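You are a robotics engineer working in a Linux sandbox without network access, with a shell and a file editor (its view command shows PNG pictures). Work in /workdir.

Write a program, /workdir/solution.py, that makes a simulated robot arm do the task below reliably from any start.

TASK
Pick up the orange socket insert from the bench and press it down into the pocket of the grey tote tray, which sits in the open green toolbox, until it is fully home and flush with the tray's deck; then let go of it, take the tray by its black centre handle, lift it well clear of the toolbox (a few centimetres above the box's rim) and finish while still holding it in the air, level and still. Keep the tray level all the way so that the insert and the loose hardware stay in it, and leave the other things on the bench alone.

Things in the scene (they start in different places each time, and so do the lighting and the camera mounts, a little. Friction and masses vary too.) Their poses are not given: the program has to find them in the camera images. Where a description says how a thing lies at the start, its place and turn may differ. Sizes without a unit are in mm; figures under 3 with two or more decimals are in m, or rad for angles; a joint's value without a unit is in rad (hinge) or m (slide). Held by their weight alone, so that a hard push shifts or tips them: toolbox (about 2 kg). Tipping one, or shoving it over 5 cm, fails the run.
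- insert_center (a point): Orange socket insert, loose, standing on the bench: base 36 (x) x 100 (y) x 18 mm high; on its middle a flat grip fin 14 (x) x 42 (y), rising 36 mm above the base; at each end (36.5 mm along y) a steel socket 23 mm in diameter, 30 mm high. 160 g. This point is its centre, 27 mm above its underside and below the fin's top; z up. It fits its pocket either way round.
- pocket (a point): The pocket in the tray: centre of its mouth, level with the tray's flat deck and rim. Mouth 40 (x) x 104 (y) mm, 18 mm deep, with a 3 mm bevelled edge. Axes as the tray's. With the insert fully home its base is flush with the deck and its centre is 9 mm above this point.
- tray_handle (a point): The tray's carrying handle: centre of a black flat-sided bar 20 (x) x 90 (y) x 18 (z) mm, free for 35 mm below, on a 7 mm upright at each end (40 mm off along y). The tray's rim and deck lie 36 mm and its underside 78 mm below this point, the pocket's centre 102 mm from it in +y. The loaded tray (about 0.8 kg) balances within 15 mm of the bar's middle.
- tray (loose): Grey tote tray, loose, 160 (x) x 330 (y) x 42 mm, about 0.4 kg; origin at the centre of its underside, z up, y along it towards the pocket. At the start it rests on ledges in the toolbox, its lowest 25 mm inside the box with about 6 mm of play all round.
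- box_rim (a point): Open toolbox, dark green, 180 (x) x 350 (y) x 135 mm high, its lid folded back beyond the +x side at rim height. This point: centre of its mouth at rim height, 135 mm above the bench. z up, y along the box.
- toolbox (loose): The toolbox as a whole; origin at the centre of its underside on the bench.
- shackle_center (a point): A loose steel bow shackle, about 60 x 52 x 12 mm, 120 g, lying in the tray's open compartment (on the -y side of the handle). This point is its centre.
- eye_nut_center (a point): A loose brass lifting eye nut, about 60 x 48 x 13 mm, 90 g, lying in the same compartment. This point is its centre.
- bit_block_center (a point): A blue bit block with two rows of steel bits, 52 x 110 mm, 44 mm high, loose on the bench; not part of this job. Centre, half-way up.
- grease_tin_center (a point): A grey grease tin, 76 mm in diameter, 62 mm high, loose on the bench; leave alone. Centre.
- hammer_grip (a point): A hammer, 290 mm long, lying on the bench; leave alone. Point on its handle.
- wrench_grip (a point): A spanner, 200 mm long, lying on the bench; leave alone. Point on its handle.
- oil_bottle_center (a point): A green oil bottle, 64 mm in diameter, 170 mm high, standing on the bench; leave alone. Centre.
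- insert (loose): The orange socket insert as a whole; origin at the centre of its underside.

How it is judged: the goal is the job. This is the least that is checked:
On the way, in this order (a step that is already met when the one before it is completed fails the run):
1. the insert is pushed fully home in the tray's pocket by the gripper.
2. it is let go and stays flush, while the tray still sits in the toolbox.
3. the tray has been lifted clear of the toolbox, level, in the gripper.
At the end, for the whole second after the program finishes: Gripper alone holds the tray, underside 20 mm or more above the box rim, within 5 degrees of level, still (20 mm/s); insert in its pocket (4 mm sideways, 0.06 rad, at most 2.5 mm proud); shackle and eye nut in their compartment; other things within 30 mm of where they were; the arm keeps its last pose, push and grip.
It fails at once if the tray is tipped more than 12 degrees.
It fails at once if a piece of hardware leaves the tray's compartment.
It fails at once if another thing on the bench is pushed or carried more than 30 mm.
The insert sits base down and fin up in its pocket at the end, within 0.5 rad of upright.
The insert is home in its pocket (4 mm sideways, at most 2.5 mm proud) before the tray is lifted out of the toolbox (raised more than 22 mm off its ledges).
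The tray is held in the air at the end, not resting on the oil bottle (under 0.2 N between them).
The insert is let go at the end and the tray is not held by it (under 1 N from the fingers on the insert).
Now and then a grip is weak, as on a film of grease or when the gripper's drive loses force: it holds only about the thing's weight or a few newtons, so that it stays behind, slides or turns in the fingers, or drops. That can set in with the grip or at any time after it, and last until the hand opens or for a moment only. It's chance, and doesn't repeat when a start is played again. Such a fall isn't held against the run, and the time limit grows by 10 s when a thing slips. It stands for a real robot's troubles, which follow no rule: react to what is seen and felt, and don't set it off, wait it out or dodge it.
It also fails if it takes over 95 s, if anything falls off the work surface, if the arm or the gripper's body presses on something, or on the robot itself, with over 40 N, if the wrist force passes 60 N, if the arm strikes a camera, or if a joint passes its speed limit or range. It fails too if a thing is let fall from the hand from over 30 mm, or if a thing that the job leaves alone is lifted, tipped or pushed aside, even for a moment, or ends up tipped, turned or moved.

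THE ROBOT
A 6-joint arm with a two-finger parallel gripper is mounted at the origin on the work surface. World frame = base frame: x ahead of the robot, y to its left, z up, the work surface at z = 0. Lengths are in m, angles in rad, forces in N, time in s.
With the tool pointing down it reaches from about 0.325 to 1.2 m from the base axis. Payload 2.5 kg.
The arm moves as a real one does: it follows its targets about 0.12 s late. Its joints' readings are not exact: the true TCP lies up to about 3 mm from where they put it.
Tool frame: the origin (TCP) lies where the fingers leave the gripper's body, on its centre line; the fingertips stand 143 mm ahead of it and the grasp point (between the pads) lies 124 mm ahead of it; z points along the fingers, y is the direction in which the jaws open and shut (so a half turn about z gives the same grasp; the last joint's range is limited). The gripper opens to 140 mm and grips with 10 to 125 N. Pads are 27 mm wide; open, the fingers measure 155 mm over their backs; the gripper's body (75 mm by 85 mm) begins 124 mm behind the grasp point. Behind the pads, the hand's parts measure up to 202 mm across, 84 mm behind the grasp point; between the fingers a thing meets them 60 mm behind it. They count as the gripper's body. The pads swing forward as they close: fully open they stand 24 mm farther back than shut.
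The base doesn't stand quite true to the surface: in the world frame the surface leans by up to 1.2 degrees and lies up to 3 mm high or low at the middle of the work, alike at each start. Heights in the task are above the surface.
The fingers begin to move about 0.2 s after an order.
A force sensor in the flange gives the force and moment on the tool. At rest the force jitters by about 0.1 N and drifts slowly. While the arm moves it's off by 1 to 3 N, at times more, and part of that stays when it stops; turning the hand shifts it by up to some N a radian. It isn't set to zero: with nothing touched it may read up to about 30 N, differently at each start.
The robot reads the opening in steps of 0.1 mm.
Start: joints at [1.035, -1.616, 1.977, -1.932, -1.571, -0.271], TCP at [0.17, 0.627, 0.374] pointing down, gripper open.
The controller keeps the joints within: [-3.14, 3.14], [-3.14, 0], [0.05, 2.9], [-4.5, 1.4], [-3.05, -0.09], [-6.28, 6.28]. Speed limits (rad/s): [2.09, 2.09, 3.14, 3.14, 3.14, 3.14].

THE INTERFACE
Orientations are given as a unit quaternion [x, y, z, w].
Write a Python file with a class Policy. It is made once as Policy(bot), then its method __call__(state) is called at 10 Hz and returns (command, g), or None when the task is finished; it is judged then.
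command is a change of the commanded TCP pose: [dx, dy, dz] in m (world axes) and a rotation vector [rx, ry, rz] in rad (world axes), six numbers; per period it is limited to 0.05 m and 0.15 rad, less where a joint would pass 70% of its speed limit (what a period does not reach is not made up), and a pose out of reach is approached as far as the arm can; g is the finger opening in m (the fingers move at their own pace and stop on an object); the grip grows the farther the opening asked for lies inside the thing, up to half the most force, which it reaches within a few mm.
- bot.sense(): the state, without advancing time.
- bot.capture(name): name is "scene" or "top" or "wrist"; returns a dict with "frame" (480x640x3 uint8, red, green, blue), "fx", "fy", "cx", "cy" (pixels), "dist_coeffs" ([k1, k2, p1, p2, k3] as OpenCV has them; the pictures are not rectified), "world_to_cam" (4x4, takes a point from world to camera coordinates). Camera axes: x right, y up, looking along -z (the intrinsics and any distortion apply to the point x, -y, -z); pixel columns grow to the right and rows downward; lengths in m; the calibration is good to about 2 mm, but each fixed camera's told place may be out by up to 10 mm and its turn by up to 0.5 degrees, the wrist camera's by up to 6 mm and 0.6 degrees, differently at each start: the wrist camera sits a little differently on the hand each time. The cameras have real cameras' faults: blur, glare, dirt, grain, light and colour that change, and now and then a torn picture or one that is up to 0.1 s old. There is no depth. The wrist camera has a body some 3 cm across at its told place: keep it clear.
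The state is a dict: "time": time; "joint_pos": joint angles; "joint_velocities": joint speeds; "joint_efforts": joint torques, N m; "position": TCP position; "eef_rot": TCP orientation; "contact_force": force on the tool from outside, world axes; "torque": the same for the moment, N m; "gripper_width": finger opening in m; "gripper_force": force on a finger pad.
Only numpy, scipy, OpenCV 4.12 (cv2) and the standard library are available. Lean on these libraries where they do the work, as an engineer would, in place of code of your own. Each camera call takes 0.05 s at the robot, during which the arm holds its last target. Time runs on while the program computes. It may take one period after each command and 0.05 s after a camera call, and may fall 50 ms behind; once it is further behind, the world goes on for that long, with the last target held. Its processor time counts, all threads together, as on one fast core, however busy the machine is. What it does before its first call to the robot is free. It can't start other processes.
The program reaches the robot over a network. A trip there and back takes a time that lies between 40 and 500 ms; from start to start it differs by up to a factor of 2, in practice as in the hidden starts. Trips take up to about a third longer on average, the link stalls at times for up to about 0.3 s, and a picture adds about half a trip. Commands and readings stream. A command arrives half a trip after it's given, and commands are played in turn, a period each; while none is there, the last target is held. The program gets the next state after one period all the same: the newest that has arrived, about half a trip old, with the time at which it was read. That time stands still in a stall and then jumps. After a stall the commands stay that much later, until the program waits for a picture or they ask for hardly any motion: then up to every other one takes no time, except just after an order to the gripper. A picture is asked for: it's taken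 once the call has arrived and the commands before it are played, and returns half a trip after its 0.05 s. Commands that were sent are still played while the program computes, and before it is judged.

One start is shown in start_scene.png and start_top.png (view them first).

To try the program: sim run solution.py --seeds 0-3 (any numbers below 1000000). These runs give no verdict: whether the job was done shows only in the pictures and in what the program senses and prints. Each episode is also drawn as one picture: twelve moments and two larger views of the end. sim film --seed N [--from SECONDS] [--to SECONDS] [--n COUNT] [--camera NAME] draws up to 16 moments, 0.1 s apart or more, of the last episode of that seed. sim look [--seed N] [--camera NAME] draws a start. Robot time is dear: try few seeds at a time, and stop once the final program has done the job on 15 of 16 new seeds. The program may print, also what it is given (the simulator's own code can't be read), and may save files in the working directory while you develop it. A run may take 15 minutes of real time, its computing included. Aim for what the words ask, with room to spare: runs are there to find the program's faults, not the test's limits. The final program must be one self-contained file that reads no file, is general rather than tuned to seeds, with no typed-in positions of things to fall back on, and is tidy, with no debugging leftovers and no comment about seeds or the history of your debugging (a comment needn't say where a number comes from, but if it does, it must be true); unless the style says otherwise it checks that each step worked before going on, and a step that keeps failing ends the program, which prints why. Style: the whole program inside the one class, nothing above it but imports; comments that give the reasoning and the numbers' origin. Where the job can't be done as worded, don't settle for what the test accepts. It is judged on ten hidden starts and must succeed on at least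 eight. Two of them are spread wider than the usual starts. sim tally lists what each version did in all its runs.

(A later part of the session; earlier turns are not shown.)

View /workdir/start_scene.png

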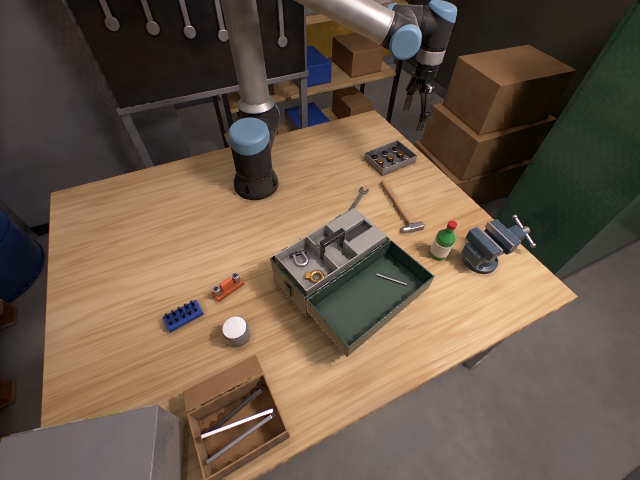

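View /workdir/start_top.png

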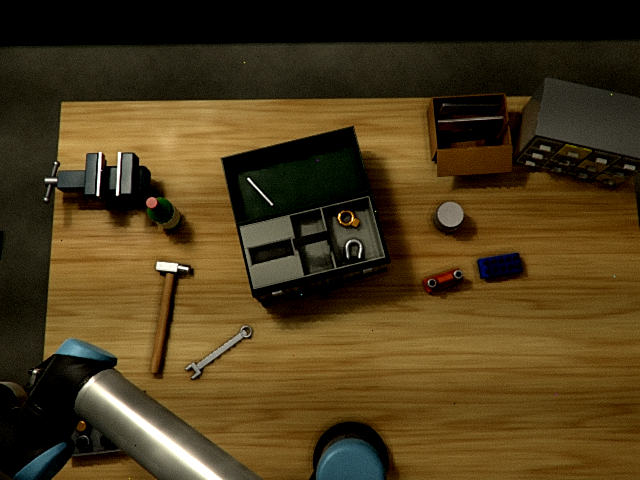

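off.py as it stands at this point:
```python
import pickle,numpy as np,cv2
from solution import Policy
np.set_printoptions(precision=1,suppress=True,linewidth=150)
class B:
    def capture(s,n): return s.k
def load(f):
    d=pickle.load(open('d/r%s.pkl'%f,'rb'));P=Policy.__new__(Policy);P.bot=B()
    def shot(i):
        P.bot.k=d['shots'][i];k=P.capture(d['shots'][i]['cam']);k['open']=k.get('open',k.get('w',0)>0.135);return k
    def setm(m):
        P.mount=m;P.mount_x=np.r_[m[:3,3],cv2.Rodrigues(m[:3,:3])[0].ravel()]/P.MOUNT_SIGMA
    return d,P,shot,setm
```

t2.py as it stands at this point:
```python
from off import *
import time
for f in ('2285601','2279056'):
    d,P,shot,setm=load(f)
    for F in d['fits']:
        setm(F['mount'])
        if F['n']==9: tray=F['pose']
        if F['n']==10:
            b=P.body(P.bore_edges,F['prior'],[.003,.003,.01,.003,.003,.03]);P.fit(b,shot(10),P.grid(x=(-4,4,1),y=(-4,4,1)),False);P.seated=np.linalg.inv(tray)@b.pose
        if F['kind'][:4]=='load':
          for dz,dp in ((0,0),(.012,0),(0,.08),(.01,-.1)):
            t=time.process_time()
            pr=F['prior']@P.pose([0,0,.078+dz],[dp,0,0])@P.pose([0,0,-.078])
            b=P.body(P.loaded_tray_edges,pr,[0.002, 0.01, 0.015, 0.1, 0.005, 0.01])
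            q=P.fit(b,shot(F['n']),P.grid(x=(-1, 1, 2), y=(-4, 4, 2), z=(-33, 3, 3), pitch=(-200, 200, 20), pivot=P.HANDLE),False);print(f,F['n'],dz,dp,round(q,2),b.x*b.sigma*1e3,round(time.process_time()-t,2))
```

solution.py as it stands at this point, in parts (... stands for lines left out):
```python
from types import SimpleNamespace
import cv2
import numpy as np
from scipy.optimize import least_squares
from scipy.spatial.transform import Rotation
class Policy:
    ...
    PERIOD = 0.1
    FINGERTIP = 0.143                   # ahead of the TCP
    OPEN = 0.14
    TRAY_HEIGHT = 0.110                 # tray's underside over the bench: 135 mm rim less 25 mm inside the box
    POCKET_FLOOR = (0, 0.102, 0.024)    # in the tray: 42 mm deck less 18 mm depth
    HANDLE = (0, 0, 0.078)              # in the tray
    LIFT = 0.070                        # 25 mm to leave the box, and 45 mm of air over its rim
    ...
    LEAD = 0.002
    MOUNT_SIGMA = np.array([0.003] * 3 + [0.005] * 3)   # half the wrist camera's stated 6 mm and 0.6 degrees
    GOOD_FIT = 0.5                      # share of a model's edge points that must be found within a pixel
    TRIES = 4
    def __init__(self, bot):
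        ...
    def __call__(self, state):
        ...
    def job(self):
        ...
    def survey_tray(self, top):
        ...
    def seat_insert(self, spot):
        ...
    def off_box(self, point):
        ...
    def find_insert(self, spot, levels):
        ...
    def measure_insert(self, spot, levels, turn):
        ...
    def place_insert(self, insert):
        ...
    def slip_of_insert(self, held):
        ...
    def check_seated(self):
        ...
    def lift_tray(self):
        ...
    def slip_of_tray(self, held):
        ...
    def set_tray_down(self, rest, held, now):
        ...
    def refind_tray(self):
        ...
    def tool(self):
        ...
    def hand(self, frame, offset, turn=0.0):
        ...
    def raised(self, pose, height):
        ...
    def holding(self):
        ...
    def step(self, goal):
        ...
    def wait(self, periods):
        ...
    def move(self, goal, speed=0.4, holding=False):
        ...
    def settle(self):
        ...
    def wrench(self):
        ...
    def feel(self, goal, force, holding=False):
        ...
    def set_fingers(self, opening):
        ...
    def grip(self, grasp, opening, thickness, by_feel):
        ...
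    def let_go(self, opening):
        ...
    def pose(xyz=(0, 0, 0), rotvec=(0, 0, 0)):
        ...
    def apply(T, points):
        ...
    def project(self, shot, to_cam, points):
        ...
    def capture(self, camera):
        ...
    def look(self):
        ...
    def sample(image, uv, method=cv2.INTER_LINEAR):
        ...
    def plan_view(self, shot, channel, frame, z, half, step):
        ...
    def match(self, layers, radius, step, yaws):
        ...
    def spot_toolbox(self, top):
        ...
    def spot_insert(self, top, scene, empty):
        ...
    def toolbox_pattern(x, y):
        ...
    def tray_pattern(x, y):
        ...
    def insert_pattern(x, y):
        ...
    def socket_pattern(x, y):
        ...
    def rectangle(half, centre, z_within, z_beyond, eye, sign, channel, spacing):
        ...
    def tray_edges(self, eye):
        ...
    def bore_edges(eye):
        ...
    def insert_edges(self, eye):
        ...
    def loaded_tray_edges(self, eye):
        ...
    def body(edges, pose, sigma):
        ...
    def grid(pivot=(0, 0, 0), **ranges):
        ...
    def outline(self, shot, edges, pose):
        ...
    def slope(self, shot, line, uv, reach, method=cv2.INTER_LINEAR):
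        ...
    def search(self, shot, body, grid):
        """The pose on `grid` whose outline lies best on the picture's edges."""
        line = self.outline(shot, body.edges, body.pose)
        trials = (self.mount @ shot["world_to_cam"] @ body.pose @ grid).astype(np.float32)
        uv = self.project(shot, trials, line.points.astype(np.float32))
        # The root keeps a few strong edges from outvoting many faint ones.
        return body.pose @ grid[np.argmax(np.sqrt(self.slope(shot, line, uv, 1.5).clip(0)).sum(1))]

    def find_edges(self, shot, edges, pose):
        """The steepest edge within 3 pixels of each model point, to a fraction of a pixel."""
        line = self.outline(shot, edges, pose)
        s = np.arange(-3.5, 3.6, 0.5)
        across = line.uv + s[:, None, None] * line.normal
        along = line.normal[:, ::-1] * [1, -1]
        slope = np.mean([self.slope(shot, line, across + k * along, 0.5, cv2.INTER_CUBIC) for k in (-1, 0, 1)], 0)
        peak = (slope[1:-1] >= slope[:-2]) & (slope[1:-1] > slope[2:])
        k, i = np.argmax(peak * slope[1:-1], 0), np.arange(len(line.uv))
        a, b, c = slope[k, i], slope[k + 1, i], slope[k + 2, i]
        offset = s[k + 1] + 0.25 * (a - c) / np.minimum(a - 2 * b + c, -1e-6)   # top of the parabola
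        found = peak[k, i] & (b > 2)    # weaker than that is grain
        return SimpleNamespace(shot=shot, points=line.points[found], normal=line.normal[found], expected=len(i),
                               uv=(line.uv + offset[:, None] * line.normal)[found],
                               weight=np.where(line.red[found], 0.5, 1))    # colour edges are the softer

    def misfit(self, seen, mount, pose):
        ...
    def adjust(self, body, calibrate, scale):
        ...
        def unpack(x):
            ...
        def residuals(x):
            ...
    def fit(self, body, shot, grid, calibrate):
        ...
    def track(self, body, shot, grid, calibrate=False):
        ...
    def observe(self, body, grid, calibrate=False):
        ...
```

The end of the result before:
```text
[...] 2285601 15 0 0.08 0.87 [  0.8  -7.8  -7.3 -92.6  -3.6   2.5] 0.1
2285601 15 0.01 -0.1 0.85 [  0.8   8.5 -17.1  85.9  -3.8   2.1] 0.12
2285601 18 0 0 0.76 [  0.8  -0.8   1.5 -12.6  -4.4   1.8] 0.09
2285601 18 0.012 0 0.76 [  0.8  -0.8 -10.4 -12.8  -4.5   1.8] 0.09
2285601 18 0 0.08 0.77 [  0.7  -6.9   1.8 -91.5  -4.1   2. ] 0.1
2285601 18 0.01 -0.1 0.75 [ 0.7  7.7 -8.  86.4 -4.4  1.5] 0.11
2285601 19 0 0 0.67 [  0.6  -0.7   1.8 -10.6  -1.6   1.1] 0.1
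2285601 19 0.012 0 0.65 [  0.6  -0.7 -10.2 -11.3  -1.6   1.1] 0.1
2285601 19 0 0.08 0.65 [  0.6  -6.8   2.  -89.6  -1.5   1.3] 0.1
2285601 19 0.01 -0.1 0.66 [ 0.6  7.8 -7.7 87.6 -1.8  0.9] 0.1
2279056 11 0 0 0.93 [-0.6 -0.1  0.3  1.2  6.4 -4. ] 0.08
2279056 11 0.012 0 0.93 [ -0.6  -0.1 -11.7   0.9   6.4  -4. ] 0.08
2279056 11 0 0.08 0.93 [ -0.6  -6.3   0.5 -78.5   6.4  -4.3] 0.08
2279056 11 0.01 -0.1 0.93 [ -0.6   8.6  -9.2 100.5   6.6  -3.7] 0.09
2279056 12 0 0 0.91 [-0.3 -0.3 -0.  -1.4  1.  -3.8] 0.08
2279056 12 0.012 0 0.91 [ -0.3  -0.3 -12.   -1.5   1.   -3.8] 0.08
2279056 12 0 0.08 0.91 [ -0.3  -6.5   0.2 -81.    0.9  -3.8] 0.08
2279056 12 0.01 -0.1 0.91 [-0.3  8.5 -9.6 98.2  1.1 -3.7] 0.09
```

```bash
cd /workdir; cat solution.py wrap.py > dev.py; sim run dev.py --seeds 1,3,4,6,7,8 | sed 's/ cpu0.[012].//'
```

```text
seed 1: ran (44.64 s, 1.28 s of it while the program computed)
  peaks (forces smoothed over 0.04 s; joint_speed as a share of its limit): {'wrist_N': 30.61, 'joint_speed': 0.42}
  printed:
      3.9 tray #2 q0.92 [479  50 109] dev [-1.   0.4 -0.9 16.5  5.5 -9. ]
      6.5 tray #3 q0.92 [484  54 108] dev [  4.6   3.2  -2.1  21.2   2.3 -10.1]
      8.8 tray #4 q0.90 [484  54 108] dev [  4.6   3.1  -2.   18.4   0.7 -10.5] mount [-4.5 -1.9 -0.1 -0.4  3.1  2. ]
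      13.1 inse #5 q0.92 [ 495 -338   -8] dev [ -0.5   0.8   1.3  -0.7  -0.5 -18.4]
      14.7 inse #6 q0.91 [ 494 -338   -7] dev [ -0.7   0.9   1.7  -1.3   0.1 -18.8]
      18.4 feel False left 0.4 took 1.5
      19.3 grip True 0.0118 61.3212
      20.1 inse #7 q0.93 [ 494 -340    9] dev [ -0.2  -2.3   2.2 -49.5   0.8  -0.1]
      24.1 inse #8 q0.89 [457 152 228] dev [ 0.2  1.8  1.1 24.9  0.7 -0.4]
      32.7 feel True left 34.2 took 7.5
      35.2 tray #9 q0.80 [484  54 109] dev [-0.  -0.1  0.5 -0.4  1.  -0.1]
      35.5 bore #10 q0.94 [458 152 134] dev [ 1.5 -0.2 -0.3  0.   0.1  2.1]
      38.7 feel False left 0.3 took 1.1
      39.7 grip True 0.0179 63.1214
      40.8 load [-0.153  0.125 -8.482 -0.022 -0.018  0.027] off 3.1
      41.0 load #11 q0.95 [483  54 117] dev [ 0.   0.1 -0.9  5.7  0.9  1.7]
      43.0 load #12 q0.94 [483  53 177] dev [ 0.   0.3 -0.8  7.3  1.2  2. ]
    Done: the insert is home and the tray is held level over the box.
    saved /workdir/d/r2305844.pkl t=43.0
seed 3: ran (47.41 s, 1.23 s of it while the program computed)
  peaks (forces smoothed over 0.04 s; joint_speed as a share of its limit): {'wrist_N': 28.32, 'joint_speed': 0.4}
  printed:
      4.2 tray #2 q1.00 [564  25 110] dev [-1.  -0.5  0.  13.9  7.   9. ]
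      7.0 tray #3 q0.96 [566  26 110] dev [ 1.1  0.1 -0.5 18.1  3.8  8.1]
      9.3 tray #4 q0.93 [566  26 107] dev [ 0.7 -0.3 -2.7 16.   2.8  6.8] mount [-1.2  0.6  2.4 -1.4  1.8  2.3]
      13.4 inse #5 q0.88 [ 566 -245   -6] dev [-0.1  0.8  0.9 -0.4  0.1 35.3]
      15.2 inse #6 q0.85 [ 566 -245   -6] dev [-0.2  0.7  0.8 -1.   1.2 36.2]
      21.7 feel False left 0.5 took 4.6
      22.6 grip True 0.0118 61.5031
      23.6 inse #7 q0.98 [ 565 -248    9] dev [  0.2  -3.1   0.3 -51.2   0.3   0.3]
      27.1 inse #8 q0.78 [562 127 225] dev [ 0.7  1.7 -0.4 33.7 -1.   0.7]
      35.1 feel True left 34.4 took 6.9
      37.8 tray #9 q0.79 [566  26 108] dev [ 0.   0.1  0.4  0.1  1.5 -0.1]
      38.2 bore #10 q0.96 [563 127 132] dev [ 1.7 -0.6 -0.9  0.   0.1 -0.5]
      41.5 feel False left 0.6 took 1.2
      42.5 grip True 0.0179 63.3104
      43.5 load [-0.114  0.065 -8.091  0.026 -0.019  0.015] off -3.1
      43.7 load #11 q0.98 [566  25 117] dev [ 0.4 -0.5 -0.1 -3.5 -1.  -0.9]
      45.7 load #12 q0.96 [566  24 177] dev [ 0.4 -0.6  0.  -5.6 -3.8 -1.5]
    Done: the insert is home and the tray is held level over the box.
    saved /workdir/d/r2306181.pkl t=45.7
seed 4: ran (47.47 s, 1.25 s of it while the program computed)
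  peaks (forces smoothed over 0.04 s; joint_speed as a share of its limit): {'wrist_N': 27.52, 'joint_speed': 0.42}
  printed:
      4.2 tray #2 q0.89 [543  77 105] dev [-0.7  2.5 -4.5 10.6 12.3 -5.3]
      7.0 tray #3 q0.92 [543  76 105] dev [ 0.1  1.6 -4.7 14.3  7.7 -6.3]
      9.3 tray #4 q0.88 [544  76 107] dev [ 0.4  1.8 -3.5 14.7  9.3 -7.6] mount [-1.3  3.2 -2.7 -2.5  0.6  1.7]
      13.8 inse #5 q0.96 [ 483 -358  -10] dev [  0.4   0.4  -0.1  -0.3   0.4 -40.9]
      15.4 inse #6 q0.91 [ 483 -358  -10] dev [  0.4   0.4   0.1  -1.    0.6 -41.2]
      19.2 feel False left 0.5 took 1.6
      20.3 grip True 0.0119 61.3233
      21.1 inse #7 q0.96 [ 483 -359    7] dev [  0.1  -1.1   2.  -25.8   1.1  -0.6]
      25.5 inse #8 q0.96 [570 174 225] dev [ 0.3  1.8  0.4 33.2  0.5 -0.7]
      34.7 feel True left 32.5 took 8.0
      37.3 tray #9 q0.74 [544  75 106] dev [ 0.4 -0.2 -0.  -0.1  1.   0.3]
      37.9 bore #10 q0.90 [570 175 132] dev [ 1.1  0.9 -0.3 -0.   0.1  2.6]
      41.3 feel False left 0.2 took 1.3
      42.3 grip True 0.0181 63.0964
      43.4 load [-0.089  0.257 -8.099  0.018 -0.039  0.01 ] off -3.3
      43.6 load #11 q0.90 [543  75 116] dev [ 0.3 -0.4 -0.1 -1.   0.4  3.4]
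      45.7 load #12 q0.92 [544  74 176] dev [ 0.4 -0.4 -0.  -1.8 -1.2  3.5]
    Done: the insert is home and the tray is held level over the box.
    saved /workdir/d/r2306282.pkl t=45.7
seed 6: ran (50.48 s, 1.12 s of it while the program computed)
  peaks (forces smoothed over 0.04 s; joint_speed as a share of its limit): {'wrist_N': 26.77, 'joint_speed': 0.41}
  printed:
      3.9 tray #2 q0.82 [609 159 113] dev [ 0.2  1.6  2.5 10.  13.7 -4.6]
      6.5 tray #3 q0.92 [609 160 112] dev [ 0.5  3.   2.  16.   8.8 -5.9]
      8.7 tray #4 q0.86 [608 160 108] dev [-0.2  2.3 -2.3 15.9  8.5 -7.9] mount [ 1.  -0.4  4.8 -2.2  2.8  2.8]
      13.2 inse #5 q0.92 [ 489 -287   -7] dev [-0.1  1.2  1.2 -0.  -0.2 15.2]
      14.9 inse #6 q0.83 [ 489 -287   -8] dev [-0.1  1.2  1.  -0.4  0.1 16.3]
      18.4 feel False left 0.5 took 1.4
      19.3 grip True 0.0119 61.5074
      20.1 inse #7 q0.89 [ 489 -288   10] dev [  0.2  -0.8   2.8 -21.8   0.7  -0.3]
      24.6 inse #8 q0.93 [617 258 228] dev [  0.1  -1.6   1.5 -31.8   0.6  -0.1]
      32.7 feel True left 33.4 took 7.0
      35.4 tray #9 q0.81 [609 160 108] dev [0.1 0.1 0.1 0.2 1.  0.6]
      35.8 bore #10 q1.00 [618 261 133] dev [ 1.2  0.2 -0.4 -0.1  0.  -0.9]
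      39.0 feel False left 0.4 took 1.1
      40.0 grip True 0.0181 63.1903
      41.0 load [ 0.344 -0.108 -8.868  0.071 -0.039 -0.   ] off -8.3
      42.2 feel False left 0.5 took 0.9
      44.3 feel False left 0.3 took 1.3
      45.3 grip True 0.0181 62.9614
      46.4 load [-0.081  0.063 -8.218 -0.027 -0.034 -0.006] off 3.0
      46.6 load #11 q0.81 [608 160 116] dev [ 0.4  0.1 -0.8  4.8  1.7  4.1]
      48.8 load #12 q0.84 [609 158 177] dev [ 0.2 -0.5  0.2 -3.3  0.6  1. ]
    Done: the insert is home and the tray is held level over the box.
    saved /workdir/d/r2306882.pkl t=48.8
seed 7: ran (43.01 s, 1.07 s of it while the program computed)
  peaks (forces smoothed over 0.04 s; joint_speed as a share of its limit): {'wrist_N': 27.37, 'joint_speed': 0.41}
  printed:
      4.1 tray #2 q0.94 [589  43 109] dev [-1.1  2.2 -0.8  9.7  4.5  2.3]
      6.7 tray #3 q0.95 [592  44 108] dev [ 1.   4.3 -1.6 16.9  4.   0.5]
      8.8 tray #4 q0.92 [591  44 106] dev [ 0.8  3.6 -3.9 14.5  6.1 -5.8] mount [-3.7  0.5  2.1 -4.1 -4.4  6.5]
      13.2 inse #5 q0.82 [ 495 -326   -8] dev [ -0.7   0.7   0.8   0.    0.5 -12.7]
      15.0 inse #6 q0.84 [ 495 -326   -8] dev [ -0.9   0.7   0.8  -0.6   2.  -12.6]
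      18.4 feel False left 0.3 took 1.3
      19.2 grip True 0.0119 61.2258
      20.0 inse #7 q0.96 [ 495 -327    7] dev [ -0.1  -0.7   0.2 -25.7   0.4   0.3]
      24.2 inse #8 q0.76 [609 145 227] dev [ 0.8  2.2  2.2 19.4 -1.   0.6]
      31.5 feel True left 33.9 took 6.3
      34.0 tray #9 q0.78 [591  44 106] dev [0.  0.1 0.3 0.3 1.  0.1]
      34.3 bore #10 q0.98 [609 145 131] dev [ 1.4  0.7 -0.8 -0.   0.1 -1.4]
      37.3 feel False left 0.7 took 1.0
      38.3 grip True 0.0181 63.1327
      39.2 load [ 0.261  0.261 -9.183  0.012 -0.031 -0.006] off -1.9
      39.5 load #11 q0.98 [591  44 115] dev [ 0.2 -0.3 -0.3 -1.7 -0.6 -1. ]
      41.4 load #12 q0.97 [591  43 175] dev [ 0.2 -0.2 -0.2 -1.1 -0.8 -0.9]
    Done: the insert is home and the tray is held level over the box.
    saved /workdir/d/r2313273.pkl t=41.4
seed 8: ran (68.41 s, 1.45 s of it while the program computed)
  peaks (forces smoothed over 0.04 s; joint_speed as a share of its limit): {'wrist_N': 25.96, 'joint_speed': 0.39}
  printed:
      4.6 tray #2 q0.94 [641  23 108] dev [ 0.8  0.7 -1.5 12.7  1.5  9.1]
      7.7 tray #3 q0.97 [643  24 108] dev [ 2.7  2.4 -2.4 17.3  4.7  7.1]
      10.0 tray #4 q0.91 [642  24 106] dev [ 2.3  2.1 -4.2 17.2  6.2  6.6] mount [-3.7 -0.5  1.5 -1.7 -4.8  0.3]
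      14.6 inse #5 q0.80 [ 503 -378  -10] dev [ -0.5   0.6   0.1  -0.    1.8 -15.6]
      16.3 inse #6 q0.89 [ 503 -378   -9] dev [ -0.5   0.6   1.2  -0.5   2.5 -15.8]
      20.2 feel False left 0.4 took 1.6
      21.2 grip True 0.0118 62.548
      22.2 inse #7 q0.98 [ 503 -376   -9] dev [ -0.1   1.3 -15.   24.    1.2  -0.5]
      26.3 feel False left 0.2 took 4.0
    The insert slipped as it was lifted; trying again.
      28.8 inse #8 q0.87 [ 503 -378  -10] dev [  0.1   0.1   0.9  -0.3   1.  -23.4]
      30.4 inse #9 q0.90 [ 503 -378   -9] dev [ -0.1   0.1   1.4  -1.    2.  -23.7]
      34.3 feel False left 0.6 took 1.6
      35.3 grip True 0.0118 62.0735
      36.2 inse #10 q0.89 [ 503 -377    4] dev [-0.3  0.9 -1.4 19.3  1.2 -0.1]
      40.5 inse #11 q0.93 [646 124 222] dev [-0.3  0.5 -2.4 14.2  1.1 -0.3]
      49.7 feel True left 33.5 took 8.1
      52.4 tray #12 q0.74 [642  24 106] dev [-0.1  0.1 -0.1  0.2 -0.3 -0.4]
      52.9 bore #13 q0.98 [648 126 131] dev [ 1.5  0.3 -0.6  0.   0.1 -5.5]
      56.3 feel False left 0.3 took 1.3
      57.3 grip True 0.0181 62.9423
      58.4 load [ 0.329 -0.171 -7.942  0.053 -0.046  0.012] off -6.9
      59.7 feel False left 0.6 took 1.0
      62.0 feel False left 0.3 took 1.5
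      63.0 grip True 0.0181 63.2444
      64.2 load [-0.136  0.142 -7.713  0.003 -0.036 -0.004] off -0.6
      64.4 load #14 q0.87 [641  24 115] dev [-0.2 -0.2  0.3  0.6  1.3 -3.9]
      66.6 load #15 q0.85 [642  23 175] dev [ 0.  -0.3  0.3 -2.7 -2.2 -3.6]
    Done: the insert is home and the tray is held level over the box.
    saved /workdir/d/r2318624.pkl t=66.6
seed 1 drawn, picture: /workdir/pics/film_20_1.png
seed 3 drawn, picture: /workdir/pics/film_20_3.png
seed 4 drawn, picture: /workdir/pics/film_20_4.png
seed 6 drawn, picture: /workdir/pics/film_20_6.png
seed 7 drawn, picture: /workdir/pics/film_20_7.png
seed 8 drawn, picture: /workdir/pics/film_20_8.png
6 run
```

```bash
cd /workdir; cat > drop.py <<'E'

_B2=Policy
class Policy(_B2):
    done=False;cnt=0
    def __call__(s,st):
        r=super().__call__(st)
        if r is None: return r
        c,g=r
        if not s.done and s.tray is not None and g==0 and s.seated is None:
            p=s.apply(np.linalg.inv(s.tray),st['position'])
            if p[2]>0.2 and p[1]>YDROP: s.done=True;s.cnt=3;print('DROP at',p)
        if s.cnt>0: s.cnt-=1;g=0.03
        return c,g
E
i=0; for y in -0.43 -0.25 0.06; do (cat solution.py wrap.py; sed "s/YDROP/$y/" drop.py) > dev$i.py; sim run dev$i.py --seeds $((i==0?4:i==1?6:7)) | sed 's/ cpu0.[012].//' | grep -v "tray #[234]\|#[567] " ; i=$((i+1)); done
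```

```text
seed 4: ran (74.47 s, 6.36 s of it while the program computed)
  peaks (forces smoothed over 0.04 s; joint_speed as a share of its limit): {'wrist_N': 5.3, 'joint_speed': 0.46}
  printed:
      19.3 feel False left 0.6 took 1.7
      20.3 grip True 0.0119 61.3232
    DROP at [ 0.049 -0.428  0.283]
    The insert fell on the way; trying again.
      26.1 inse #8 q0.25 [ 580 -206   -7] dev [   2.4    4.7    1.1   -0.3   -0.2 -105.3]
      29.1 inse #9 q0.41 [ 578 -210   -7] dev [-0.5 -0.8  1.  -0.2  0.2 15.1]
    No upright insert under the hand; asking the fixed cameras.
      39.7 inse #12 q0.29 [ 580 -205   -9] dev [ 0.9 -2.3 -0.9  0.5  0.2 -3.4]
      41.7 inse #13 q0.34 [ 579 -205   -8] dev [-0.  -2.3  0.1  0.4 -0.2 -3.2]
    No upright insert under the hand; asking the fixed cameras.
      52.1 inse #16 q0.30 [ 848 -255  -10] dev [  2.7   0.3   0.1  -0.2  -1.4 -22.9]
      54.2 inse #17 q0.36 [ 851 -255  -11] dev [  0.4   2.   -0.8  -0.1  -1.4 -40.2]
    No upright insert under the hand; asking the fixed cameras.
      65.0 inse #20 q0.43 [ 834 -255  -13] dev [  3.   -0.7  -2.2   0.5  -1.6 -60.3]
      66.9 inse #21 q0.47 [ 863 -254  -11] dev [ -7.4   0.5  -0.6   0.1  -1.2 211.6]
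    No upright insert under the hand; asking the fixed cameras.
    Giving up: cannot find the insert standing upright
    saved /workdir/d/r2333396.pkl t=72.3
seed 4 drawn, picture: /workdir/pics/film_21_4.png
1 run
seed 6: ran (69.45 s, 6.37 s of it while the program computed)
  peaks (forces smoothed over 0.04 s; joint_speed as a share of its limit): {'wrist_N': 7.17, 'joint_speed': 0.41}
  printed:
      18.4 feel False left 0.5 took 1.4
      19.3 grip True 0.0119 61.5116
    DROP at [-0.048 -0.219  0.283]
    The insert fell on the way; trying again.
      25.5 inse #8 q0.00 [568 120 149] dev [0. 0. 0. 0. 0. 0.]
      28.5 inse #9 q0.35 [564 114 117] dev [-1.1  2.8  3.8 56.3 -2.1  7.3]
    No upright insert under the hand; asking the fixed cameras.
      38.8 inse #12 q0.27 [ 914 -287  -12] dev [ 3.9 -2.   0.1 -0.1 -0.1  9. ]
      40.8 inse #13 q0.27 [ 862 -320  -12] dev [ 1.3 -0.2 -0.  -0.1 -0.1 57.6]
    No upright insert under the hand; asking the fixed cameras.
      49.1 inse #16 q0.32 [577 539   6] dev [ 2.3  3.8  1.5 -0.2  0.1 20.6]
      50.9 inse #17 q0.21 [575 533   4] dev [ -0.5   1.3  -0.4   0.1  -0.1 -83.9]
    No upright insert under the hand; asking the fixed cameras.
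      59.6 inse #20 q0.23 [ 809 -436  -12] dev [ 3.7 -1.8  2.  -0.6 -0.2 72.2]
      61.6 inse #21 q0.20 [ 911 -400  -16] dev [  0.2   0.6  -2.1   0.1   0.  -45.4]
    No upright insert under the hand; asking the fixed cameras.
    Giving up: cannot find the insert standing upright
    saved /workdir/d/r2347332.pkl t=67.4
seed 6 drawn, picture: /workdir/pics/film_22_6.png
1 run
seed 7: ran (67.22 s, 6.08 s of it while the program computed)
  peaks (forces smoothed over 0.04 s; joint_speed as a share of its limit): {'wrist_N': 5.65, 'joint_speed': 0.56}
  printed:
      18.1 feel False left 0.3 took 1.3
      19.0 grip True 0.0119 61.1511
    DROP at [-0.002  0.076  0.283]
      23.9 inse #8 q0.22 [609 150 206] dev [  0.    7.6 -18.8  14.9  -0.    0.2]
      24.3 inse #9 q0.22 [610 150 207] dev [  0.6   7.7 -17.4   2.    0.1   0. ]
    The insert fell over the pocket; trying again.
      26.1 inse #10 q0.42 [614 144 172] dev [  2.2  11.4  22.6  23.4  16.5 101.9]
      29.1 inse #11 q0.41 [613 148 159] dev [ -1.5   1.4   9.2 -82.6  65.6 -41.7]
    No upright insert under the hand; asking the fixed cameras.
    No upright insert under the hand; asking the fixed cameras.
      47.7 inse #18 q0.26 [ 804 -289  -10] dev [-2.7  2.9 -0.4  0.  -0.2 52.3]
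      49.5 inse #19 q0.17 [ 824 -421  -12] dev [-0.5 -0.7 -0.5  0.2  0.  27.4]
    No upright insert under the hand; asking the fixed cameras.
      59.1 inse #22 q0.22 [ 464 -155   -6] dev [-5.5 -2.9  0.9 -0.2  0.1  5.5]
      61.0 inse #23 q0.18 [ 483 -147   -7] dev [ 1.6  0.1 -0.3  0.   0.1 41.1]
    No upright insert under the hand; asking the fixed cameras.
    Giving up: cannot find the insert standing upright
    saved /workdir/d/r2360020.pkl t=65.2
seed 7 drawn, picture: /workdir/pics/film_23_7.png
1 run
```

```bash
cd /workdir; cat > raw.py <<'E'
import pickle,sys,cv2,numpy as np
o=[]
for a in sys.argv[1:]:
    f,i=a.split(':');d=pickle.load(open('d/r%s.pkl'%f,'rb'));im=d['shots'][int(i)]['frame'][...,::-1].copy();cv2.putText(im,a,(5,20),0,.7,(255,0,255),2);o.append(im)
while len(o)%3:o.append(o[0]*0)
cv2.imwrite('d/a.png',np.vstack([np.hstack(o[i:i+3]) for i in range(0,len(o),3)]))
E
python3 raw.py 2333396:8 2347332:8 2360020:10 2333396:13 2347332:10 2360020:11
```

View /workdir/d/a.png

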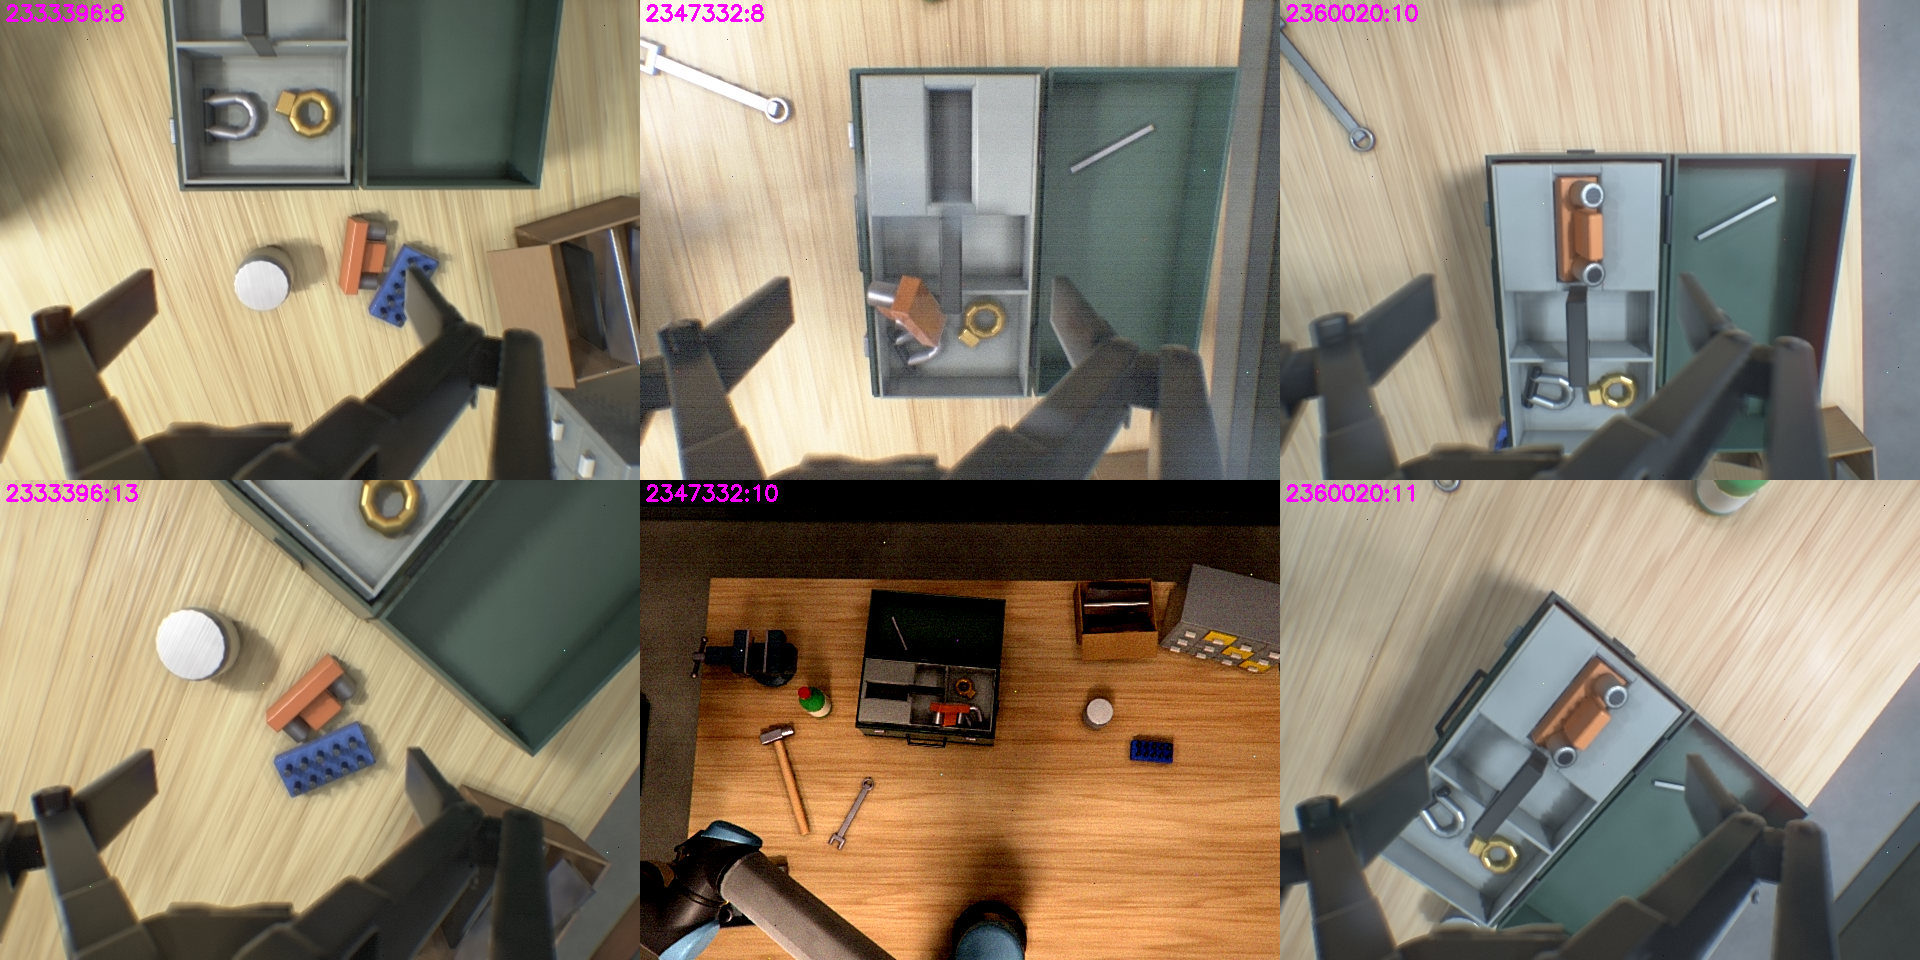

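```bash
cd /workdir; cat > t2.py <<'E'
from off import *
import time,glob
d,P,shot,setm=load('2360020')
tray=[F for F in d['fits'] if F['n']==4][0];setm(tray['mount']);tray=tray['pose']
for F in d['fits']:
    if F['n'] in (10,11):
        t=time.process_time()
        b=P.body(P.insert_edges,F['prior'],[.02,.02,.015,.2,.3,.2])
        q=P.fit(b,shot(F['n']),P.grid(x=(-6,6,2),y=(-6,6,2),z=(-16,24,8),pitch=(-240,240,120),roll=(-450,450,150),yaw=(-100,100,50),pivot=(0,0,.048)),False)
        rel=np.linalg.inv(tray)@b.pose
        print(q,b.x*b.sigma*1e3,rel[:3,3]*1e3,cv2.Rodrigues(rel[:3,:3])[0].ravel()*1e3,time.process_time()-t)
for f in sorted(glob.glob('d/r*.pkl')):
    d,P,shot,setm=load(f[3:-4]);P.mount=np.eye(4);sc=[]
    m=P.match
    def mm(*a):
        r=m(*a);sc.append(round(r[1],3));return r
    P.match=mm
    p=P.spot_insert(shot(0),shot(1),[]);p2=P.spot_insert(shot(0),shot(1),[p]);P.spot_toolbox(shot(0));print(f,sc,p*1e3,p2*1e3)
E
python3 t2.py
```

```text
Traceback (most recent call last):
  File "/workdir/t2.py", line 9, in <module>
    q=P.fit(b,shot(F['n']),P.grid(x=(-6,6,2),y=(-6,6,2),z=(-16,24,8),pitch=(-240,240,120),roll=(-450,450,150),yaw=(-100,100,50),pivot=(0,0,.048)),False)
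  File "/workdir/solution.py", line 669, in fit
    body.seen = body.seen + [self.find_edges(shot, body.edges, self.search(shot, body, grid))]
                                                               ~~~~~~~~~~~^^^^^^^^^^^^^^^^^^
  File "/workdir/solution.py", line 628, in search
    return body.pose @ grid[np.argmax(np.sqrt(self.slope(shot, line, uv, 1.5).clip(0)).sum(1))]
                                              ~~~~~~~~~~^^^^^^^^^^^^^^^^^^^^^
  File "/workdir/solution.py", line 619, in slope
    change[:, these] = (self.sample(image, at + d, method) - self.sample(image, at - d, method)) / (2 * reach)
                        ~~~~~~~~~~~^^^^^^^^^^^^^^^^^^^^^^^
  File "/workdir/solution.py", line 463, in sample
    return cv2.remap(image, np.ascontiguousarray(uv, np.float32), None, method, borderMode=cv2.BORDER_REPLICATE)
           ~~~~~~~~~^^^^^^^^^^^^^^^^^^^^^^^^^^^^^^^^^^^^^^^^^^^^^^^^^^^^^^^^^^^^^^^^^^^^^^^^^^^^^^^^^^^^^^^^^^^^
cv2.error: OpenCV(4.12.0) /io/opencv/modules/imgproc/src/imgwarp.cpp:1713: error: (-215:Assertion failed) dst.cols < SHRT_MAX && dst.rows < SHRT_MAX && src.cols < SHRT_MAX && src.rows < SHRT_MAX in function 'remap'
```

```bash
cd /workdir; python3 - <<'E'
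s=open('solution.py').read()
a=s.index("        uv = self.project(shot, trials, line.points");b=s.index("    def find_edges")
s=s[:a]+'''        scores = []
        for batch in np.array_split(trials, len(trials) // 1000 + 1):   # cv2.remap takes a limited number of rows
            uv = self.project(shot, batch, line.points.astype(np.float32))
            # The root keeps a few strong edges from outvoting many faint ones.
            scores.append(np.sqrt(self.slope(shot, line, uv, 1.5).clip(0)).sum(1))
        return body.pose @ grid[np.argmax(np.concatenate(scores))]

'''+s[b:]
open('solution.py','w').write(s)
E
python3 t2.py
```

```text
0.603448275862069 [  0.8  17.6  37.1 218.1 118.9  62. ] [  4.8 109.6  79.1] [218.1 118.9  62. ] 0.379442217
0.4215686274509804 [  2.9   2.   11.5 -83.3 -23.4 -42. ] [  8.2 108.6  53.5] [-79.7 -34.1 219.7] 0.5716654909999999
d/r224400.pkl [0.187, 0.097, 1.524] [ 455. -390.    0.] [305. 530.   0.]
d/r2279056.pkl [0.165, 0.07, 1.065] [ 575. -135.    0.] [ 930. -410.    0.]
d/r2284869.pkl [0.1, 0.089, 1.536] [ 505. -330.    0.] [530. 570.   0.]
d/r2285601.pkl [0.185, 0.059, 1.285] [ 610. -300.    0.] [ 925. -415.    0.]
d/r2305844.pkl [0.1, 0.089, 1.536] [ 505. -330.    0.] [530. 570.   0.]
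d/r2306181.pkl [0.157, 0.148, 1.267] [ 570. -250.    0.] [670. 605.   0.]
d/r2306282.pkl [0.165, 0.089, 1.373] [ 480. -360.    0.] [ 910. -250.    0.]
d/r2306882.pkl [0.116, 0.079, 1.49] [ 500. -295.    0.] [540. 590.   0.]
d/r2313273.pkl [0.162, 0.046, 1.106] [ 490. -325.    0.] [ 820. -400.    0.]
d/r2318624.pkl [0.137, 0.084, 0.955] [ 520. -375.    0.] [ 470. -265.    0.]
d/r2333396.pkl [0.165, 0.089, 1.373] [ 480. -360.    0.] [ 910. -250.    0.]
d/r2347332.pkl [0.116, 0.079, 1.49] [ 500. -295.    0.] [540. 590.   0.]
d/r2360020.pkl [0.162, 0.046, 1.106] [ 490. -325.    0.] [ 820. -400.    0.]
```

```bash
cd /workdir; cat > t2.py <<'E'
from off import *
import time,glob
d,P,shot,setm=load('2360020')
tray=[F for F in d['fits'] if F['n']==4][0];setm(tray['mount']);tray=tray['pose'];o=[]
def dr(k,pose):
    im=cv2.resize(k['frame'][...,::-1],None,fx=4,fy=4,interpolation=cv2.INTER_CUBIC);l=P.outline(k,P.insert_edges,pose)
    for q in l.uv: cv2.circle(im,tuple(((q+.5)*4-.5).round().astype(int).tolist()),2,(0,255,0),-1)
    return im[600:1250,950:1500]
for F in d['fits']:
    if F['n'] in (10,11):
        k=shot(F['n']);t=time.process_time()
        rel=np.linalg.inv(tray)@F['prior'];print('prior',rel[:3,3]*1e3,cv2.Rodrigues(rel[:3,:3])[0].ravel()*1e3)
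        b=P.body(P.insert_edges,F['prior'],[.02,.02,.015,.2,.3,.2])
        g=P.grid(x=(-12,12,2),y=(-8,8,2),z=(-16,24,8),pitch=(-240,240,120),roll=(-450,450,150),yaw=(-100,100,50),pivot=(0,0,.048))
        s=P.search(k,b,g)
        q=P.fit(b,k,g,False)
        rel=np.linalg.inv(tray)@b.pose
        print(q,b.x*b.sigma*1e3,rel[:3,3]*1e3,cv2.Rodrigues(rel[:3,:3])[0].ravel()*1e3,time.process_time()-t)
        o.append(np.hstack([dr(k,F['prior']),dr(k,s),dr(k,b.pose)]))
cv2.imwrite('d/a.png',np.vstack(o))
E
python3 t2.py
```

View /workdir/d/a.png

```text
prior [ 4. 92. 42.] [0. 0. 0.]
0.6101694915254238 [  2.3  15.7  33.7  33.4 -15.9  61.1] [  6.3 107.7  75.7] [ 33.4 -15.9  61.1] 1.2426377819999999
prior [  6. 106.  42.] [ -0.   -0.  261.8]
0.46078431372549017 [-12.7   0.2 -16.9 206.3 309.9   4.7] [ -6.3 102.9  25.1] [164.6 335.2 263.5] 2.122752581
```

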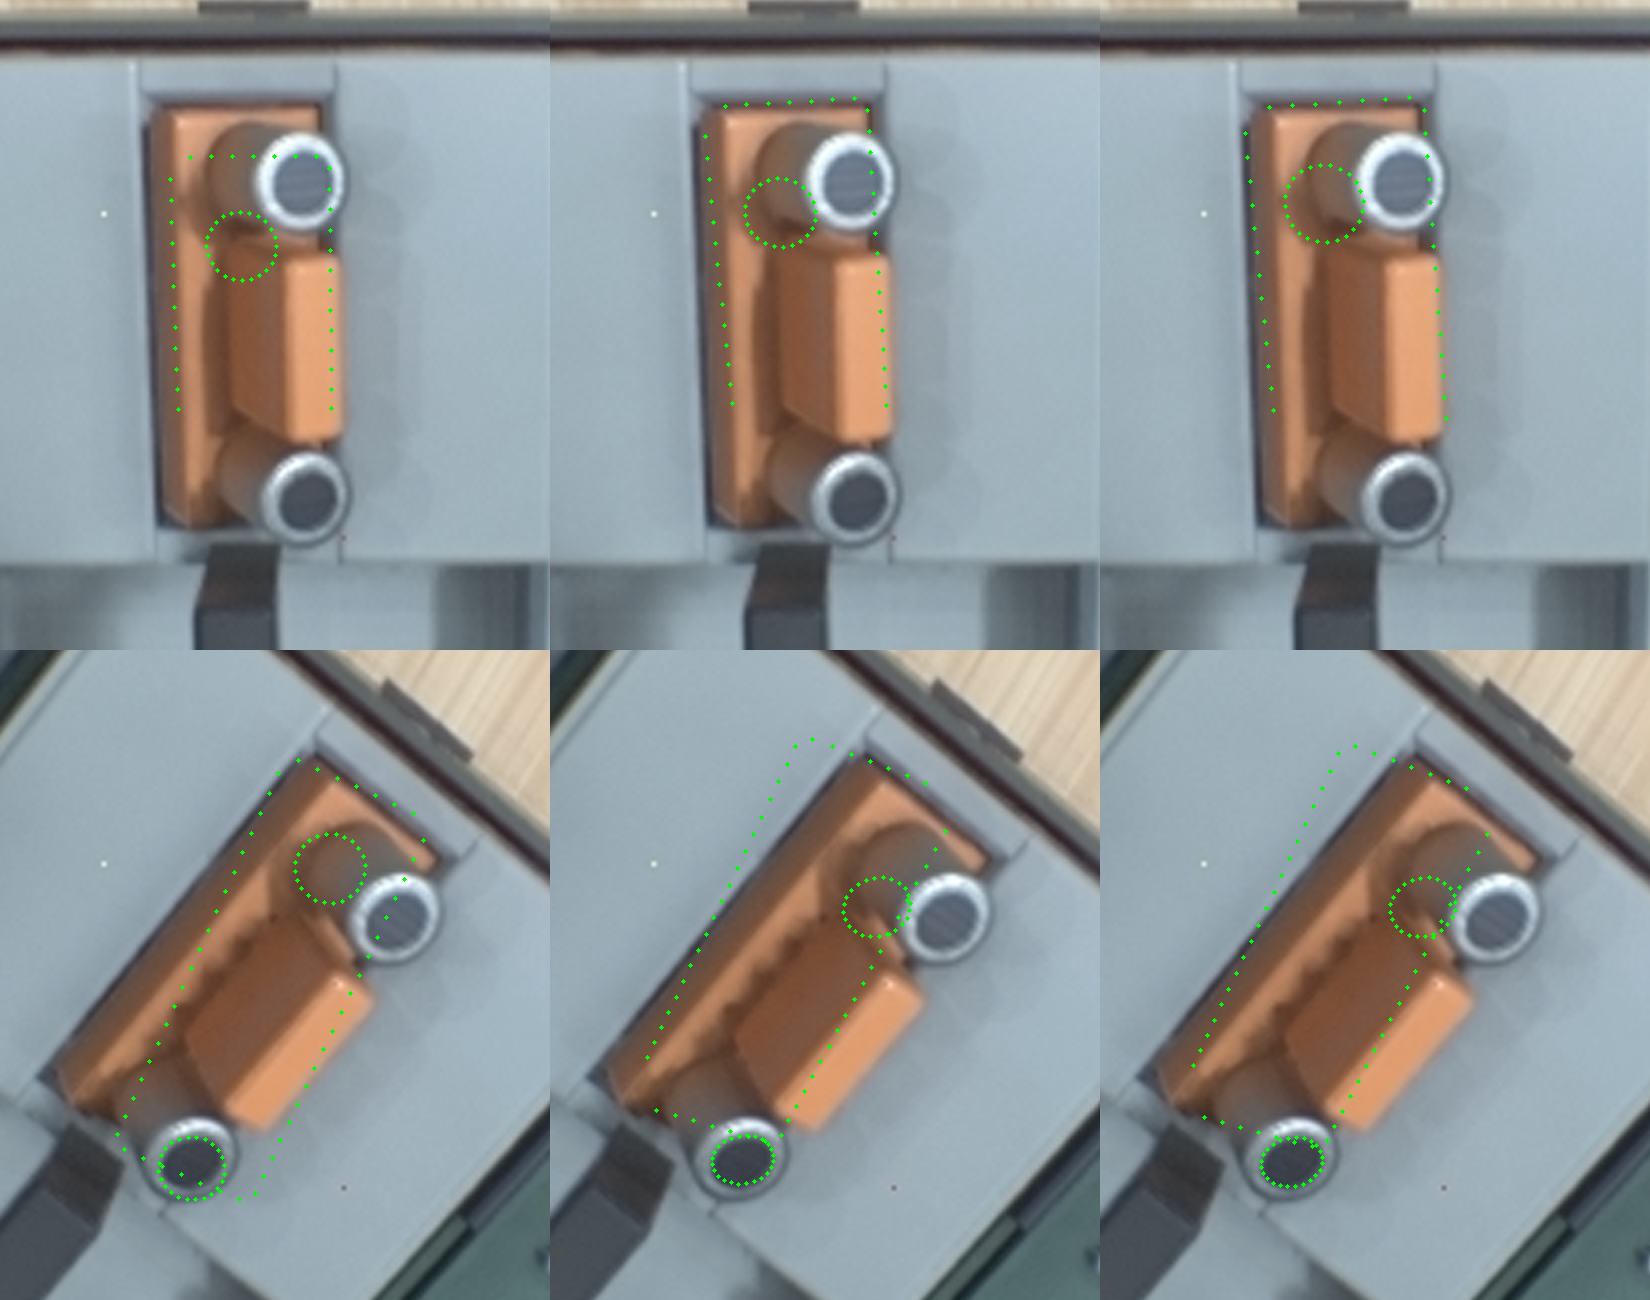

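```bash
cd /workdir; cat > t3.py <<'E'
from off import *
import time,glob
d,P,shot,setm=load('2360020')
tray=[F for F in d['fits'] if F['n']==4][0];setm(tray['mount']);tray=tray['pose'];o=[]
for n in (10,11):
    k=shot(n);k['open']=True;t=time.process_time();pocket=tray@P.pose(P.POCKET_FLOOR)
    g=P.search(k,P.body(P.bore_edges,pocket,[1]*6),P.grid(x=(-27,27,1.5),y=(-15,15,1.5),z=(0,24,6),yaw=(-80,80,40)))
    b=P.body(P.insert_edges,g,[.02,.02,.01,.2,.3,.1])
    q=P.fit(b,k,P.grid(x=(-1,1,1),y=(-1,1,1),pitch=(-240,240,40),roll=(-600,600,40),pivot=(0,0,.048)),False)
    rel=np.linalg.inv(tray)@b.pose
    print(q,rel[:3,3]*1e3,cv2.Rodrigues(rel[:3,:3])[0].ravel()*1e3,time.process_time()-t)
# coarse
def smap(img,pat,step,yaws,rad=0.08):
    n=round(rad/step);X,Y=np.meshgrid(*[np.arange(-n,n+1)*step*1000]*2);out=[]
    for yaw in yaws:
        x,y=X*np.cos(yaw)+Y*np.sin(yaw),Y*np.cos(yaw)-X*np.sin(yaw);k=pat(x,y);k=np.nan_to_num(k-np.nanmean(k)).astype(np.float32)
        out.append(cv2.filter2D(img,-1,2*k/abs(k).sum(),borderType=cv2.BORDER_REPLICATE))
    return np.array(out)
def ratio(S,true,step):
    ys,xs=np.mgrid[:S.shape[0],:S.shape[1]];X=0.6+(xs-S.shape[1]//2)*step;Y=(ys-S.shape[0]//2)*step;m=np.hypot(X-true[0],Y-true[1])
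    j=np.argmax(S*(m>0.08));return '%.2f(%d,%d)'%(S[m<0.04].max()/S.flat[j],X.flat[j]*100,Y.flat[j]*100)
seen=set()
for f in sorted(glob.glob('d/r*.pkl')):
    d,P,shot,setm=load(f[3:-4]);P.mount=np.eye(4);F=[F for F in d['fits'] if F['n']==5]
    if not F: continue
    true=F[0]['pose'][:2,3];key=tuple((true*50).round())
    if key in seen: continue
    seen.add(key);area=P.pose([.6,0,0]);st=0.004;yaws=np.radians(np.arange(0,180,15))
    R=[P.plan_view(shot(i),'red',area,.03,(.4,.7),st) for i in (0,1)];R=[np.clip(r-np.median(r),0,.35) for r in R]
    G=np.log(P.plan_view(shot(0),'grey',area,.048,(.4,.7),st)+12)
    A=smap(R[0],P.insert_pattern,st,yaws);a=A.max(0).clip(0);b=cv2.dilate(smap(R[1],P.insert_pattern,st,yaws).max(0).clip(0),np.ones((11,11)))
    # weakest part: both ends and middle must be redder than both flanks
    def part(y0,y1,side): return lambda x,y:np.select([(abs(x)<15)&(y>y0)&(y<y1),(x*side>26)&(x*side<40)&(y>y0)&(y<y1)],[1,0],np.nan)
    W=np.min([smap(R[0],part(*yy,s),st,yaws) for yy in((-45,0),(0,45)) for s in(-1,1)],0).max(0).clip(0)
    print(f,'top',ratio(a,true,st),'scene',ratio(b,true,st),'prod',ratio(a*b,true,st),'weak',ratio(W,true,st),'weak*b',ratio(W*b,true,st))
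E
python3 t3.py
```

```text
0.7843137254901961 [ -5.5 103.5  31.4] [  8.7 480.2   1.4] 0.14941024400000003
0.8235294117647058 [ -4.9 103.6  31.5] [  7.8 464.6   4.7] 0.14905021100000004
d/r224400.pkl top 1.27(68,47) scene 0.74(52,52) prod 2.64(51,52) weak 1.09(68,47) weak*b 2.34(41,52)
d/r2279056.pkl top 1.41(66,50) scene 1.86(52,56) prod 8.22(52,55) weak 1.72(92,-40) weak*b 7.37(52,55)
d/r2284869.pkl top 1.35(23,65) scene 0.96(50,55) prod 3.60(53,55) weak 1.15(22,65) weak*b 3.26(50,55)
d/r2285601.pkl top 1.31(71,47) scene 2.32(85,-42) prod 5.00(94,-42) weak 1.45(35,52) weak*b 6.69(87,-28)
d/r2306181.pkl top 1.02(85,18) scene 0.68(62,20) prod 1.26(79,19) weak 0.78(79,18) weak*b 0.91(77,19)
d/r2306282.pkl top 1.15(71,48) scene 0.77(57,55) prod 4.25(91,-24) weak 1.14(58,-28) weak*b 3.62(81,-24)
d/r2306882.pkl top 1.08(63,50) scene 0.42(50,56) prod 1.09(54,56) weak 0.85(88,-24) weak*b 0.97(54,56)
d/r2313273.pkl top 1.08(66,47) scene 0.69(52,54) prod 6.06(88,-28) weak 0.87(88,-29) weak*b 4.96(88,-29)
d/r2318624.pkl top 0.92(45,-25) scene 0.84(53,50) prod 2.93(45,-25) weak 0.74(67,46) weak*b 2.10(87,-29)
```

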